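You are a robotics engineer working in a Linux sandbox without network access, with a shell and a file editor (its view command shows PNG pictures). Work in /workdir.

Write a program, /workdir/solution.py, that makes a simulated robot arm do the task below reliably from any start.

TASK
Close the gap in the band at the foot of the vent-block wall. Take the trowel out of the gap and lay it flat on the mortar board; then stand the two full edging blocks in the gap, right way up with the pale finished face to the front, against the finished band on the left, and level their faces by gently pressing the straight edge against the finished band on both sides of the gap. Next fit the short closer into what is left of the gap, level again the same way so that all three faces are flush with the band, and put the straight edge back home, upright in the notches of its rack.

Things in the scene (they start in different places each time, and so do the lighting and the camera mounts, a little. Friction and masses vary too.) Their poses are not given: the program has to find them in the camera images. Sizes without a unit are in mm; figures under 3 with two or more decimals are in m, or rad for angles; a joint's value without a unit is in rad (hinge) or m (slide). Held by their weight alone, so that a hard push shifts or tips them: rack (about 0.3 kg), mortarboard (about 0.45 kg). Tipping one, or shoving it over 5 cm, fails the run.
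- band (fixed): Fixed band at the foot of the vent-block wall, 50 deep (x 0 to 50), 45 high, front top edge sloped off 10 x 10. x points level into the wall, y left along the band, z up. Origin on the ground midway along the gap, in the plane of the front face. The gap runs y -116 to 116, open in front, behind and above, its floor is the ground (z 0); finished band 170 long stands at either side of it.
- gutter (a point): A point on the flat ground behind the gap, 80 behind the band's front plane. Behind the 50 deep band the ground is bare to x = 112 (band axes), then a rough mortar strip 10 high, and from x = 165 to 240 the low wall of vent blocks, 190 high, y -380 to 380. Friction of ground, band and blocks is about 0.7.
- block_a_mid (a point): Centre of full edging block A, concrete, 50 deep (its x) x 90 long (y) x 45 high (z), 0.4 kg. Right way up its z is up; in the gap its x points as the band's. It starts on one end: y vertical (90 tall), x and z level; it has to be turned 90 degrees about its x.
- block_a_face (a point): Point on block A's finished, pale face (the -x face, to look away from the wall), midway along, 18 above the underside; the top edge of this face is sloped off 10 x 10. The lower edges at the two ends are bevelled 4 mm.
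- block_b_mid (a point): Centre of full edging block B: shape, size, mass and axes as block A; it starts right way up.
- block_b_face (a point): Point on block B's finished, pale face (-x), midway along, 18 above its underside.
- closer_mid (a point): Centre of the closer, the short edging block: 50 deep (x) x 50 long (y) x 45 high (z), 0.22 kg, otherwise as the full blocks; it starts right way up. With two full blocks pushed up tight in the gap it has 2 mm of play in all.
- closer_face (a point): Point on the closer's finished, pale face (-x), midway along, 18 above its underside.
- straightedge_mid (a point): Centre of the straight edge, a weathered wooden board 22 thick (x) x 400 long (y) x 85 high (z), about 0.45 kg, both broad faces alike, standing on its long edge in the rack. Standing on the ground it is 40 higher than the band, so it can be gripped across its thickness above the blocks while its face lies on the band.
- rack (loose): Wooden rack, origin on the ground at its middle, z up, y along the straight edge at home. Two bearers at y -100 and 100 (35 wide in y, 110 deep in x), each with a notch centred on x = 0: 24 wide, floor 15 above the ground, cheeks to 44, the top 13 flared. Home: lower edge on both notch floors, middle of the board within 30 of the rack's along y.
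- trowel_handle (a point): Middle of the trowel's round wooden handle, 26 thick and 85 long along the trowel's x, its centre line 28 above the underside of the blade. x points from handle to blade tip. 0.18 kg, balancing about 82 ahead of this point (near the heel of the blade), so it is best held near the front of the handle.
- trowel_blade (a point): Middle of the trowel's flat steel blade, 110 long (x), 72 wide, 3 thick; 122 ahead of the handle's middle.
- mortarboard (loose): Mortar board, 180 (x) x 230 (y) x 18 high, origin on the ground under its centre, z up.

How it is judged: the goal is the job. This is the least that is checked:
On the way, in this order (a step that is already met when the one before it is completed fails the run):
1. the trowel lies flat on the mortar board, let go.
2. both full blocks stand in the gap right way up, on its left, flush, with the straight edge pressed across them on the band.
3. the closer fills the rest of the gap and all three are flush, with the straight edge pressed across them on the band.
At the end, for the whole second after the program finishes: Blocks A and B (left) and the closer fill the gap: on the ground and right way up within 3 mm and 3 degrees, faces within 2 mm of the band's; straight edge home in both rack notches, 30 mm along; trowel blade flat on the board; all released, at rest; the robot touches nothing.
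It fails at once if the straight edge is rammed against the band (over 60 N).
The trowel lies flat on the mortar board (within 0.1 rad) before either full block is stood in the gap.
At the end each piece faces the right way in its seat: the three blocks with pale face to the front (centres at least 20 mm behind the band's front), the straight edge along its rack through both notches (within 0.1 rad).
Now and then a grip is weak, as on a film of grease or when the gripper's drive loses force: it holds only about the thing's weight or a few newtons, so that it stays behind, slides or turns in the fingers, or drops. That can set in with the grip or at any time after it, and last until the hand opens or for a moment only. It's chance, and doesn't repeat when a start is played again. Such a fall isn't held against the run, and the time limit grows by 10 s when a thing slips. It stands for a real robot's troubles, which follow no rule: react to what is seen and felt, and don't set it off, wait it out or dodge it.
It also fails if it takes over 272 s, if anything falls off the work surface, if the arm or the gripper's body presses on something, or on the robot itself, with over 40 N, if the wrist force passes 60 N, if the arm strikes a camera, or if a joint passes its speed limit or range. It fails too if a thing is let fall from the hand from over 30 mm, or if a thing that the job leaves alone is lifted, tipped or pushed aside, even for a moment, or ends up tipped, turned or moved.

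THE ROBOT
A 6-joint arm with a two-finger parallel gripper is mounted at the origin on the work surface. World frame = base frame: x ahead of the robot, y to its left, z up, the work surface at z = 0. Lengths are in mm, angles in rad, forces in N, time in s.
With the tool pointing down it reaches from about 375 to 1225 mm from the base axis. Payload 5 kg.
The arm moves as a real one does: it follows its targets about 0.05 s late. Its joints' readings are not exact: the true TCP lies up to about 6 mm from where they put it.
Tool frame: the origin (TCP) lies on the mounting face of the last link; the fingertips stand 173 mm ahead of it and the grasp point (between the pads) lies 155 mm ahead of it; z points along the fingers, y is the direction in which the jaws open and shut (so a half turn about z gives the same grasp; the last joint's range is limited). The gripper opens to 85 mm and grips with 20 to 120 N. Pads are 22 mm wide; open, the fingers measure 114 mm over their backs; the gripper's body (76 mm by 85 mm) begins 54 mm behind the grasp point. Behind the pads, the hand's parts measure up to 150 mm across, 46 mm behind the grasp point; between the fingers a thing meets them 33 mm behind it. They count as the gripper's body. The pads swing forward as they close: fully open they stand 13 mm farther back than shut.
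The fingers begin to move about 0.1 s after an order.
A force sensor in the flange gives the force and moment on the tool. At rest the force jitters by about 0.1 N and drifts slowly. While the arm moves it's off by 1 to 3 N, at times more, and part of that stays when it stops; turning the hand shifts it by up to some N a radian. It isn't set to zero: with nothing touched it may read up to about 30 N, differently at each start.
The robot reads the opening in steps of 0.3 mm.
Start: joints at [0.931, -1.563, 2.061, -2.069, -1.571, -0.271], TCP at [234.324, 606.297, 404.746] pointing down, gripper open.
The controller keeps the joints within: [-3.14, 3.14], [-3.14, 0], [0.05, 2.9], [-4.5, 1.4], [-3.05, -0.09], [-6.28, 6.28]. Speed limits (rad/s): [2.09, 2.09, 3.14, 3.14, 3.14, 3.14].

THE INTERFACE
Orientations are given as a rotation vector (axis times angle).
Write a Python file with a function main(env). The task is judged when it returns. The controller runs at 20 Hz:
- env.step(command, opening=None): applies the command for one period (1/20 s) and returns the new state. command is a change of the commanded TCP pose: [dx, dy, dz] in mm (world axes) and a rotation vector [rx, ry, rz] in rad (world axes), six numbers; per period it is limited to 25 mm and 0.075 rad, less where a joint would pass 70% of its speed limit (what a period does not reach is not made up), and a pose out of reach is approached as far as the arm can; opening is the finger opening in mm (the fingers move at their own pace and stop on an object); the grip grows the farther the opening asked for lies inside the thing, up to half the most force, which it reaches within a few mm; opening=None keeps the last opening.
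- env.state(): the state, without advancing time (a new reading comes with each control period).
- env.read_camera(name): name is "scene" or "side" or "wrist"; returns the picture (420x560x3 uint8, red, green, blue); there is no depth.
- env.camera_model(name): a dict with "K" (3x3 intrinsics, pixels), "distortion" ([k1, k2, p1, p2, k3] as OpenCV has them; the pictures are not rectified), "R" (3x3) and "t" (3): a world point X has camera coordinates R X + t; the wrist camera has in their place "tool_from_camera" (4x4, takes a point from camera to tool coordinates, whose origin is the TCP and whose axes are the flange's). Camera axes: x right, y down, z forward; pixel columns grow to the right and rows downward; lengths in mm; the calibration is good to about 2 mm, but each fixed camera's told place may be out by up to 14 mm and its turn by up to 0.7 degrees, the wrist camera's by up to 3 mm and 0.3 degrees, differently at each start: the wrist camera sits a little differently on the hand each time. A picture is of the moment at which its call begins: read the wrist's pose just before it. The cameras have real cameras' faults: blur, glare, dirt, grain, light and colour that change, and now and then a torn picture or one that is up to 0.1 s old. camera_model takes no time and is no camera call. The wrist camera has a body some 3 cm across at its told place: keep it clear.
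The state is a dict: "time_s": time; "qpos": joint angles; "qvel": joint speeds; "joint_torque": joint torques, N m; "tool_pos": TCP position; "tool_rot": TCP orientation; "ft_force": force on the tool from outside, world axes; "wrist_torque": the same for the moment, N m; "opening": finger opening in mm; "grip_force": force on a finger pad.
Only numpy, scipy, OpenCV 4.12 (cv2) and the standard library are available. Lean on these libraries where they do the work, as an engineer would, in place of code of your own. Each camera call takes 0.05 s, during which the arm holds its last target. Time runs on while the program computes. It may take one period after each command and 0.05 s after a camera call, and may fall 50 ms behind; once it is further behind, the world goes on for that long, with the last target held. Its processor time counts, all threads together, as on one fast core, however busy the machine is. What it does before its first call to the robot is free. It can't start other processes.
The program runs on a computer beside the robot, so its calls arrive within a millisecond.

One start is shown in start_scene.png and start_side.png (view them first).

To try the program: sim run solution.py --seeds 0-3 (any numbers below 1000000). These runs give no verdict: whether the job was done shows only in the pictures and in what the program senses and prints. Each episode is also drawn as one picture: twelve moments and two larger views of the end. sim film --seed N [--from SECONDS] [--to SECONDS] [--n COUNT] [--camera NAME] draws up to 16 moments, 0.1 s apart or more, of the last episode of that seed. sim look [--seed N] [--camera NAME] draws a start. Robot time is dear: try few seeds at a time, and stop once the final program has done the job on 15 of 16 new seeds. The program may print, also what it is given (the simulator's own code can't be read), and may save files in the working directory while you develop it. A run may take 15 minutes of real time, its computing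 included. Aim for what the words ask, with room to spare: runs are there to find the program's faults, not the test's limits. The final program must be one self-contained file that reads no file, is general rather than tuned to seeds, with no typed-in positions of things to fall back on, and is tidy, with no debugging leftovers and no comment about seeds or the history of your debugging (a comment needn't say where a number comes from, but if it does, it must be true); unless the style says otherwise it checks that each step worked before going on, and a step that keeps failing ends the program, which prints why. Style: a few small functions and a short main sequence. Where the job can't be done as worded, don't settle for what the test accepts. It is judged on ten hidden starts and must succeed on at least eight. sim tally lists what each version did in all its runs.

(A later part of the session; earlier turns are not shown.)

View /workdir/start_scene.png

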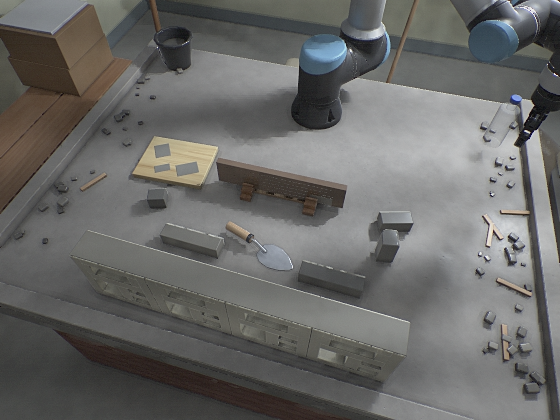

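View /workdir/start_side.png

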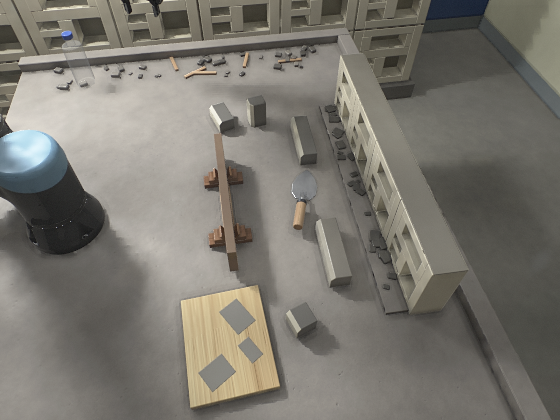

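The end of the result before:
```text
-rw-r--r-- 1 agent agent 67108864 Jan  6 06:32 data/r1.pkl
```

```bash
cd /workdir; python3 - <<'E'
import pickle,numpy as np
u=pickle._Unpickler(open('data/r1.pkl','rb'))
try: u.load()
except Exception as e: pass
L=[x for st in u.metastack+[u.stack] for x in st if isinstance(x,np.ndarray)][0]
pickle.dump((L,[],[]),open('data/r1.pkl','wb'))
E
cat > dev/tr.py <<'E'
import pickle,sys,numpy as np
L=pickle.load(open(f'data/r{sys.argv[1]}.pkl','rb'))[0]
k=int(sys.argv[2])
for r in sys.argv[3:]:
    a,b=map(float,r.split('-')); S=L[(L[:,0]>=a)&(L[:,0]<=b)]
    print('--',r)
    for s in S[::k]: print('%.2f p %.2f %.2f %.2f  F %.1f %.1f %.1f  M %.2f %.2f %.2f  o %.1f g %.0f'%(s[0],*s[1:4],*(s[4:10]-S[0,4:10]),*s[10:12]))
E
python3 dev/tr.py 1 1 30.8-31.5 102.4-103.4;  python3 dev/tr.py 1 2 16.1-18 37.9-39.3 42.5-43.8 75.6-82.4
```

```text
-- 30.8-31.5
30.82 p 637.48 30.89 175.94  F 0.0 0.0 0.0  M 0.00 0.00 0.00  o 0.0 g 0
30.88 p 637.47 30.89 175.44  F -0.3 -0.1 0.2  M 0.00 0.01 0.00  o 0.0 g 0
30.93 p 637.47 30.88 174.94  F 0.0 -0.3 -0.1  M -0.00 -0.01 0.00  o 0.0 g 0
30.98 p 637.47 30.89 174.44  F 0.0 -0.3 0.0  M 0.00 -0.00 -0.00  o 0.0 g 0
31.02 p 637.46 30.89 173.93  F -0.5 -0.5 -0.4  M -0.01 0.02 0.01  o 0.0 g 0
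31.07 p 637.47 30.88 173.44  F -0.2 -0.3 -0.2  M 0.01 0.01 0.00  o 0.0 g 0
31.12 p 637.48 30.88 172.94  F -0.4 -0.4 -0.0  M -0.00 0.01 0.02  o 0.0 g 0
31.18 p 637.47 30.89 172.44  F -0.6 -0.1 0.1  M -0.01 0.01 0.00  o 0.0 g 0
31.23 p 637.50 30.88 171.98  F -7.7 1.3 16.5  M 0.50 2.22 0.00  o -0.0 g 8
31.27 p 637.47 30.90 172.24  F -0.4 -0.7 -0.7  M 0.03 0.01 0.00  o 0.0 g 0
31.32 p 637.51 30.91 172.84  F -0.8 -0.5 1.4  M -0.02 -0.01 0.01  o 0.0 g 0
31.38 p 637.56 30.88 171.97  F -5.2 0.8 25.7  M 0.38 1.27 -0.00  o 0.0 g 14
31.43 p 637.63 30.87 171.96  F -10.9 1.0 24.5  M 0.42 2.99 0.00  o 0.0 g 12
31.48 p 637.88 30.83 172.17  F 1.5 -0.2 10.8  M 0.08 -0.52 0.00  o 5.7 g 5
-- 102.4-103.4
102.41 p 661.48 -56.93 196.26  F 0.0 0.0 0.0  M 0.00 0.00 0.00  o 48.7 g 69
102.46 p 661.48 -56.97 195.02  F -0.0 -0.2 -0.5  M 0.01 -0.01 -0.00  o 48.7 g 69
102.51 p 661.48 -56.99 193.77  F -0.0 -0.1 -0.6  M 0.01 0.00 -0.00  o 48.7 g 69
102.56 p 661.48 -57.01 192.51  F -0.2 -0.2 0.1  M 0.01 -0.01 -0.00  o 48.7 g 69
102.61 p 661.49 -57.02 191.27  F -0.3 -0.4 -0.9  M 0.02 0.00 0.01  o 48.7 g 69
102.66 p 661.49 -57.04 190.01  F -0.9 -0.2 -0.3  M 0.08 0.00 0.02  o 48.7 g 69
102.71 p 661.48 -57.06 188.76  F -0.3 1.0 -0.6  M 0.11 0.01 0.02  o 48.7 g 69
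102.76 p 661.48 -57.08 187.50  F -0.1 1.3 -0.2  M 0.11 0.01 0.01  o 48.7 g 69
102.81 p 661.44 -57.06 186.50  F -0.4 0.7 -1.6  M -0.01 0.02 0.01  o 48.7 g 69
102.86 p 661.49 -57.08 186.40  F -1.1 1.2 2.2  M 0.25 0.26 0.02  o 48.7 g 70
102.91 p 661.52 -57.07 186.43  F -0.6 1.4 0.5  M 0.18 0.12 0.02  o 48.7 g 69
102.96 p 661.51 -57.06 186.44  F -0.4 1.2 0.1  M 0.15 0.05 0.01  o 48.7 g 69
103.01 p 661.52 -57.07 186.36  F -1.7 1.3 4.3  M 0.18 0.48 0.04  o 48.7 g 70
103.06 p 661.65 -57.11 186.25  F -2.5 2.0 11.8  M 0.55 1.09 0.03  o 48.7 g 71
103.11 p 661.74 -57.14 186.26  F -2.8 2.2 11.4  M 0.57 1.03 0.03  o 48.7 g 71
103.16 p 661.75 -57.14 186.27  F -2.7 2.0 10.9  M 0.54 0.99 0.03  o 48.7 g 71
103.21 p 661.64 -57.10 186.08  F -0.1 1.1 1.6  M 0.13 0.01 0.01  o 54.7 g 0
103.26 p 661.59 -57.09 185.97  F -0.0 1.1 1.8  M 0.13 0.01 0.01  o 61.7 g 0
103.31 p 661.58 -57.09 185.94  F -0.1 1.2 1.9  M 0.13 0.01 0.02  o 68.0 g 0
103.36 p 661.57 -57.10 185.93  F -0.2 1.2 1.7  M 0.13 0.01 0.01  o 68.5 g 0
-- 16.1-18
16.11 p 608.77 -14.01 184.69  F 0.0 0.0 0.0  M 0.00 0.00 0.00  o 47.9 g 0
16.21 p 608.90 -14.03 184.85  F 0.1 0.3 0.5  M -0.01 -0.01 0.01  o 47.9 g 0
16.31 p 608.93 -14.03 184.97  F 0.1 0.6 0.5  M -0.01 -0.01 -0.01  o 47.9 g 0
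16.41 p 608.93 -14.03 185.00  F -0.0 0.5 0.7  M -0.01 -0.01 0.01  o 42.2 g 0
16.51 p 608.92 -14.03 185.00  F 0.2 0.6 0.5  M 0.01 -0.02 0.00  o 27.2 g 0
16.61 p 608.97 -14.03 185.06  F -0.2 1.0 2.1  M 0.16 0.08 0.01  o 24.2 g 60
16.88 p 608.96 -14.01 185.17  F 0.2 1.0 0.9  M 0.15 -0.05 -0.00  o 24.2 g 60
16.98 p 608.80 -14.00 187.11  F -0.3 0.4 -2.2  M -0.11 0.02 0.01  o 24.2 g 59
17.07 p 608.76 -14.00 192.87  F 0.2 0.6 -2.9  M -0.11 0.01 0.00  o 24.2 g 59
17.18 p 608.78 -14.00 202.04  F 0.8 1.4 -2.8  M -0.11 -0.00 0.00  o 24.2 g 59
17.27 p 608.80 -14.00 213.90  F 0.1 0.3 -2.2  M -0.10 0.00 -0.00  o 24.2 g 59
17.38 p 608.83 -14.00 227.64  F 0.2 0.2 -2.9  M -0.12 -0.01 -0.00  o 24.2 g 59
17.48 p 608.85 -14.00 242.32  F 0.7 0.7 -2.0  M -0.11 -0.00 0.00  o 24.2 g 59
17.57 p 608.88 -14.01 256.94  F 0.3 1.1 -2.2  M -0.11 -0.01 -0.00  o 24.2 g 59
17.68 p 608.90 -14.01 270.49  F 0.2 0.8 -1.8  M -0.11 -0.01 0.00  o 24.2 g 59
17.77 p 608.92 -14.01 282.07  F -0.0 1.0 -1.3  M -0.09 -0.01 0.01  o 24.2 g 59
17.88 p 608.94 -14.02 290.87  F 0.8 0.6 -1.3  M -0.11 -0.01 -0.00  o 24.2 g 59
17.98 p 608.94 -14.02 296.30  F -0.0 0.8 -1.4  M -0.10 -0.02 0.01  o 24.2 g 59
-- 37.9-39.3
37.90 p 441.51 343.79 180.84  F 0.0 0.0 0.0  M 0.00 0.00 0.00  o 72.1 g 0
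38.00 p 441.54 343.81 180.97  F 0.2 0.0 0.0  M -0.00 0.01 0.00  o 72.1 g 0
38.10 p 441.54 343.82 181.00  F 0.2 -0.0 -0.0  M -0.00 0.02 -0.00  o 66.1 g 0
38.20 p 441.54 343.81 181.00  F -10.2 3.9 5.8  M 0.80 2.87 -0.05  o 51.7 g 4
38.30 p 441.77 343.90 181.28  F 0.7 -0.1 4.7  M 0.00 0.13 -0.01  o 49.2 g 63
38.45 p 441.73 343.87 181.37  F 1.0 0.3 -3.8  M 0.01 -0.07 -0.00  o 49.2 g 62
38.55 p 441.29 343.71 183.53  F 0.6 0.4 -5.9  M -0.02 0.04 -0.01  o 49.2 g 63
38.65 p 441.35 343.74 188.37  F 1.0 0.3 -4.1  M 0.01 -0.01 -0.01  o 49.2 g 63
38.75 p 441.43 343.79 190.86  F 0.4 -0.1 -3.8  M 0.01 0.00 0.00  o 49.2 g 63
38.85 p 441.37 343.76 190.86  F 0.4 -0.3 -4.5  M -0.01 0.02 -0.01  o 49.2 g 63
38.95 p 441.45 343.59 190.78  F -0.0 0.2 -4.4  M 0.04 0.04 -0.01  o 49.2 g 63
39.05 p 442.60 341.57 190.76  F -0.5 0.8 -5.1  M 0.10 0.08 0.00  o 49.2 g 63
39.15 p 445.89 336.00 190.76  F -0.7 0.6 -4.3  M 0.10 0.07 0.01  o 49.2 g 63
39.25 p 451.23 326.98 190.76  F -0.4 1.1 -4.3  M 0.09 0.07 0.01  o 49.2 g 63
-- 42.5-43.8
42.50 p 652.18 99.02 184.71  F 0.0 0.0 0.0  M 0.00 0.00 0.00  o 49.2 g 63
42.60 p 652.13 100.01 184.72  F -0.3 0.2 0.0  M 0.01 0.01 -0.01  o 49.2 g 63
42.70 p 652.06 101.01 184.71  F 0.0 0.2 -0.2  M 0.00 0.00 -0.00  o 49.2 g 63
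42.80 p 652.01 102.00 184.71  F -0.1 -0.9 -0.3  M -0.01 0.01 -0.00  o 49.2 g 63
42.90 p 651.95 102.99 184.72  F -0.5 -0.3 -0.3  M -0.00 0.01 -0.00  o 49.2 g 63
43.00 p 651.95 103.42 184.74  F -1.2 -10.5 -0.1  M -2.72 0.24 0.10  o 49.2 g 63
43.10 p 651.96 103.25 184.73  F -1.2 -8.4 0.0  M -2.19 0.19 0.11  o 49.2 g 63
43.20 p 651.96 103.26 184.74  F -1.0 -8.5 -0.0  M -2.24 0.19 0.11  o 49.2 g 63
43.30 p 652.05 103.26 184.33  F -0.3 -7.8 1.9  M -2.10 0.04 0.11  o 49.2 g 63
43.40 p 652.11 103.26 183.52  F -0.0 -8.1 1.8  M -2.07 -0.07 0.09  o 49.2 g 63
43.50 p 652.13 103.26 182.68  F 0.9 -7.9 2.0  M -2.06 -0.09 0.08  o 49.2 g 63
43.60 p 652.13 103.26 181.81  F 0.7 -7.9 1.7  M -2.06 -0.09 0.09  o 49.2 g 63
43.70 p 652.17 103.26 181.03  F -5.6 -7.9 18.1  M -2.01 1.85 0.12  o 49.2 g 65
43.80 p 652.35 103.28 181.05  F -4.6 -7.4 15.9  M -1.86 1.70 0.11  o 49.2 g 65
-- 75.6-82.4
75.63 p 433.58 -35.56 232.25  F 0.0 0.0 0.0  M 0.00 0.00 0.00  o 44.1 g 0
75.73 p 433.66 -35.58 232.44  F -0.1 0.1 0.2  M -0.00 -0.00 -0.00  o 44.1 g 0
75.83 p 433.66 -35.58 232.49  F -0.1 0.2 -0.0  M 0.00 0.00 0.00  o 44.1 g 0
75.93 p 433.66 -35.58 232.50  F -0.2 0.1 -0.1  M 0.00 0.00 -0.00  o 30.7 g 0
76.03 p 433.68 -35.59 232.54  F -1.7 0.6 1.3  M 0.12 0.31 -0.08  o 21.5 g 59
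76.13 p 433.68 -35.58 232.54  F -1.5 0.5 1.5  M 0.10 0.22 -0.07  o 21.5 g 59
76.33 p 433.45 -35.48 233.30  F -0.1 -0.3 -5.1  M -0.02 -0.07 0.00  o 21.5 g 40
76.43 p 433.40 -35.46 238.54  F -0.2 -0.2 -6.9  M -0.01 0.05 -0.01  o 21.2 g 64
76.53 p 433.38 -35.44 247.53  F -0.2 -0.6 -6.4  M -0.03 -0.01 -0.02  o 21.2 g 64
76.63 p 433.44 -35.46 257.90  F -0.9 0.5 -6.7  M -0.03 -0.01 -0.01  o 21.2 g 64
76.73 p 433.50 -35.48 266.75  F -0.3 -0.6 -5.8  M -0.03 -0.02 -0.00  o 21.2 g 64
76.83 p 433.55 -35.50 271.70  F -0.3 -0.4 -5.0  M -0.02 -0.02 0.00  o 21.2 g 64
76.93 p 433.51 -35.49 272.39  F -0.6 -0.3 -5.6  M -0.01 -0.01 0.00  o 21.2 g 64
77.03 p 433.44 -35.45 272.20  F -0.7 -0.3 -6.0  M -0.01 0.00 0.01  o 21.2 g 64
77.13 p 434.71 -34.93 272.06  F -1.9 -0.9 -5.7  M -0.08 0.23 0.00  o 21.2 g 64
77.23 p 441.55 -32.44 272.08  F -2.2 -0.2 -5.9  M -0.08 0.22 0.01  o 21.2 g 64
77.33 p 454.51 -27.80 272.14  F -2.2 -0.3 -4.8  M -0.05 0.19 0.00  o 21.2 g 64
77.43 p 472.56 -21.34 272.16  F -1.9 -0.2 -6.7  M -0.05 0.15 0.01  o 21.2 g 64
77.53 p 494.35 -13.53 272.17  F -2.3 0.5 -4.6  M -0.03 0.09 0.01  o 21.2 g 64
77.63 p 518.24 -4.94 272.18  F 0.1 -0.5 -5.9  M -0.03 0.02 -0.01  o 21.2 g 64
77.73 p 542.48 3.77 272.17  F -0.4 -0.6 -6.2  M -0.01 -0.04 -0.00  o 21.2 g 64
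77.83 p 565.25 11.97 272.16  F -0.3 0.8 -5.8  M 0.01 -0.10 0.02  o 21.2 g 64
77.93 p 584.87 19.04 272.15  F -0.3 0.2 -5.6  M 0.04 -0.15 0.02  o 21.2 g 64
78.03 p 599.89 24.45 272.15  F -0.2 -0.4 -5.6  M 0.05 -0.20 0.01  o 21.2 g 64
78.13 p 609.18 27.80 272.22  F 0.3 0.8 -5.7  M 0.06 -0.22 0.02  o 21.2 g 64
78.23 p 612.27 28.92 272.05  F 0.3 -0.3 -5.7  M 0.02 -0.13 0.01  o 21.2 g 64
78.33 p 612.27 28.95 270.00  F -0.8 0.5 -5.4  M -0.02 -0.01 0.02  o 21.2 g 64
78.43 p 612.21 28.93 264.58  F -0.8 -0.6 -4.3  M 0.00 -0.01 0.03  o 21.2 g 64
78.53 p 612.16 28.92 256.51  F -0.7 0.3 -4.4  M 0.00 0.00 0.02  o 21.2 g 64
78.63 p 612.12 28.93 247.03  F 0.7 0.8 -5.0  M 0.00 0.00 -0.01  o 21.2 g 64
78.73 p 612.07 28.94 237.69  F -0.5 0.4 -6.2  M -0.00 0.02 0.01  o 21.2 g 64
78.83 p 612.03 28.94 229.88  F -0.9 0.1 -6.4  M -0.00 0.02 0.02  o 21.2 g 64
78.93 p 612.00 28.94 224.70  F -0.4 -0.7 -5.5  M -0.01 0.01 0.01  o 21.2 g 64
79.03 p 612.00 28.94 222.95  F 0.1 0.2 -6.5  M -0.01 0.01 -0.00  o 21.2 g 64
79.13 p 612.07 28.93 223.04  F 0.5 0.5 -5.9  M -0.01 -0.01 0.00  o 21.2 g 64
79.23 p 612.11 28.92 223.03  F 0.2 0.3 -5.8  M -0.01 -0.01 0.00  o 21.2 g 64
79.33 p 612.10 28.92 222.10  F 0.2 0.5 -5.9  M -0.00 -0.01 -0.01  o 21.2 g 64
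79.43 p 612.23 28.90 221.66  F 0.7 0.3 -6.4  M -0.02 -0.11 0.01  o 21.2 g 64
79.53 p 612.05 28.94 224.00  F -0.5 0.4 -5.0  M -0.00 -0.01 0.01  o 21.2 g 64
79.63 p 612.17 28.92 225.29  F -0.3 0.2 -6.0  M -0.03 -0.02 0.01  o 21.2 g 64
79.73 p 612.10 28.93 225.18  F -0.4 0.2 -6.2  M -0.01 0.01 0.02  o 21.2 g 64
79.83 p 612.51 28.97 225.13  F -0.7 0.0 -6.1  M -0.01 0.01 0.01  o 21.2 g 64
79.93 p 613.33 29.01 225.14  F -0.8 0.5 -5.7  M -0.01 -0.00 0.01  o 21.2 g 64
80.03 p 614.14 29.05 225.14  F -0.5 0.2 -5.8  M -0.01 -0.00 0.02  o 21.2 g 64
80.13 p 614.94 29.11 225.13  F -0.4 0.2 -6.0  M -0.01 -0.00 0.02  o 21.2 g 64
80.23 p 615.74 29.15 225.13  F -0.5 0.7 -5.9  M -0.01 -0.00 0.01  o 21.2 g 64
80.33 p 616.53 29.20 225.13  F -0.2 0.4 -6.1  M -0.02 -0.00 0.01  o 21.2 g 64
80.43 p 617.34 29.25 225.13  F -0.6 0.2 -6.0  M -0.02 -0.00 0.01  o 21.2 g 64
80.53 p 618.13 29.29 225.13  F -0.3 0.3 -6.3  M -0.01 -0.00 0.02  o 21.2 g 64
80.63 p 618.94 29.33 225.13  F -0.7 0.1 -6.2  M -0.02 -0.01 0.02  o 21.2 g 64
80.73 p 619.73 29.39 225.13  F -0.8 0.2 -6.1  M -0.01 -0.00 0.01  o 21.2 g 64
80.83 p 620.53 29.44 225.13  F -0.9 0.6 -6.2  M -0.01 -0.00 0.02  o 21.2 g 64
80.93 p 621.27 29.49 225.07  F -1.8 0.8 -6.0  M -0.04 0.36 -0.00  o 21.2 g 64
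81.03 p 621.99 29.56 225.00  F -3.2 0.1 -5.6  M -0.07 0.67 0.08  o 21.2 g 64
81.13 p 622.77 29.60 224.98  F -2.7 -0.1 -5.5  M -0.07 0.66 0.06  o 21.2 g 64
81.23 p 623.57 29.65 224.98  F -3.1 -0.4 -5.3  M -0.08 0.65 0.06  o 21.2 g 64
81.33 p 624.36 29.70 224.98  F -3.1 -0.6 -5.5  M -0.09 0.66 0.06  o 21.2 g 64
81.43 p 625.12 29.76 224.94  F -5.0 -0.0 -4.0  M -0.05 1.40 -0.17  o 21.2 g 64
81.53 p 625.48 29.83 224.63  F -10.7 -0.7 -3.4  M -0.33 3.05 -0.11  o 21.2 g 64
81.63 p 625.67 29.89 224.44  F -12.9 -0.9 -3.1  M -0.42 3.75 -0.08  o 21.2 g 64
81.73 p 625.78 29.91 224.34  F -14.4 -1.1 -2.9  M -0.47 4.15 -0.07  o 21.2 g 64
81.83 p 625.84 29.94 224.26  F -15.0 -1.0 -2.2  M -0.50 4.40 -0.05  o 21.2 g 64
81.93 p 625.88 29.95 224.21  F -15.7 -1.0 -2.4  M -0.52 4.58 -0.02  o 21.2 g 64
82.03 p 625.90 29.95 224.18  F -16.1 -1.1 -2.5  M -0.54 4.66 -0.02  o 21.2 g 64
82.13 p 625.92 29.96 224.19  F -16.1 -1.1 -2.0  M -0.54 4.77 -0.01  o 21.2 g 64
82.23 p 625.92 29.96 224.18  F -16.4 -1.2 -2.5  M -0.55 4.74 -0.01  o 21.2 g 64
82.33 p 625.61 29.86 224.25  F -6.9 0.2 -7.6  M -0.18 1.90 -0.01  o 21.2 g 64
```

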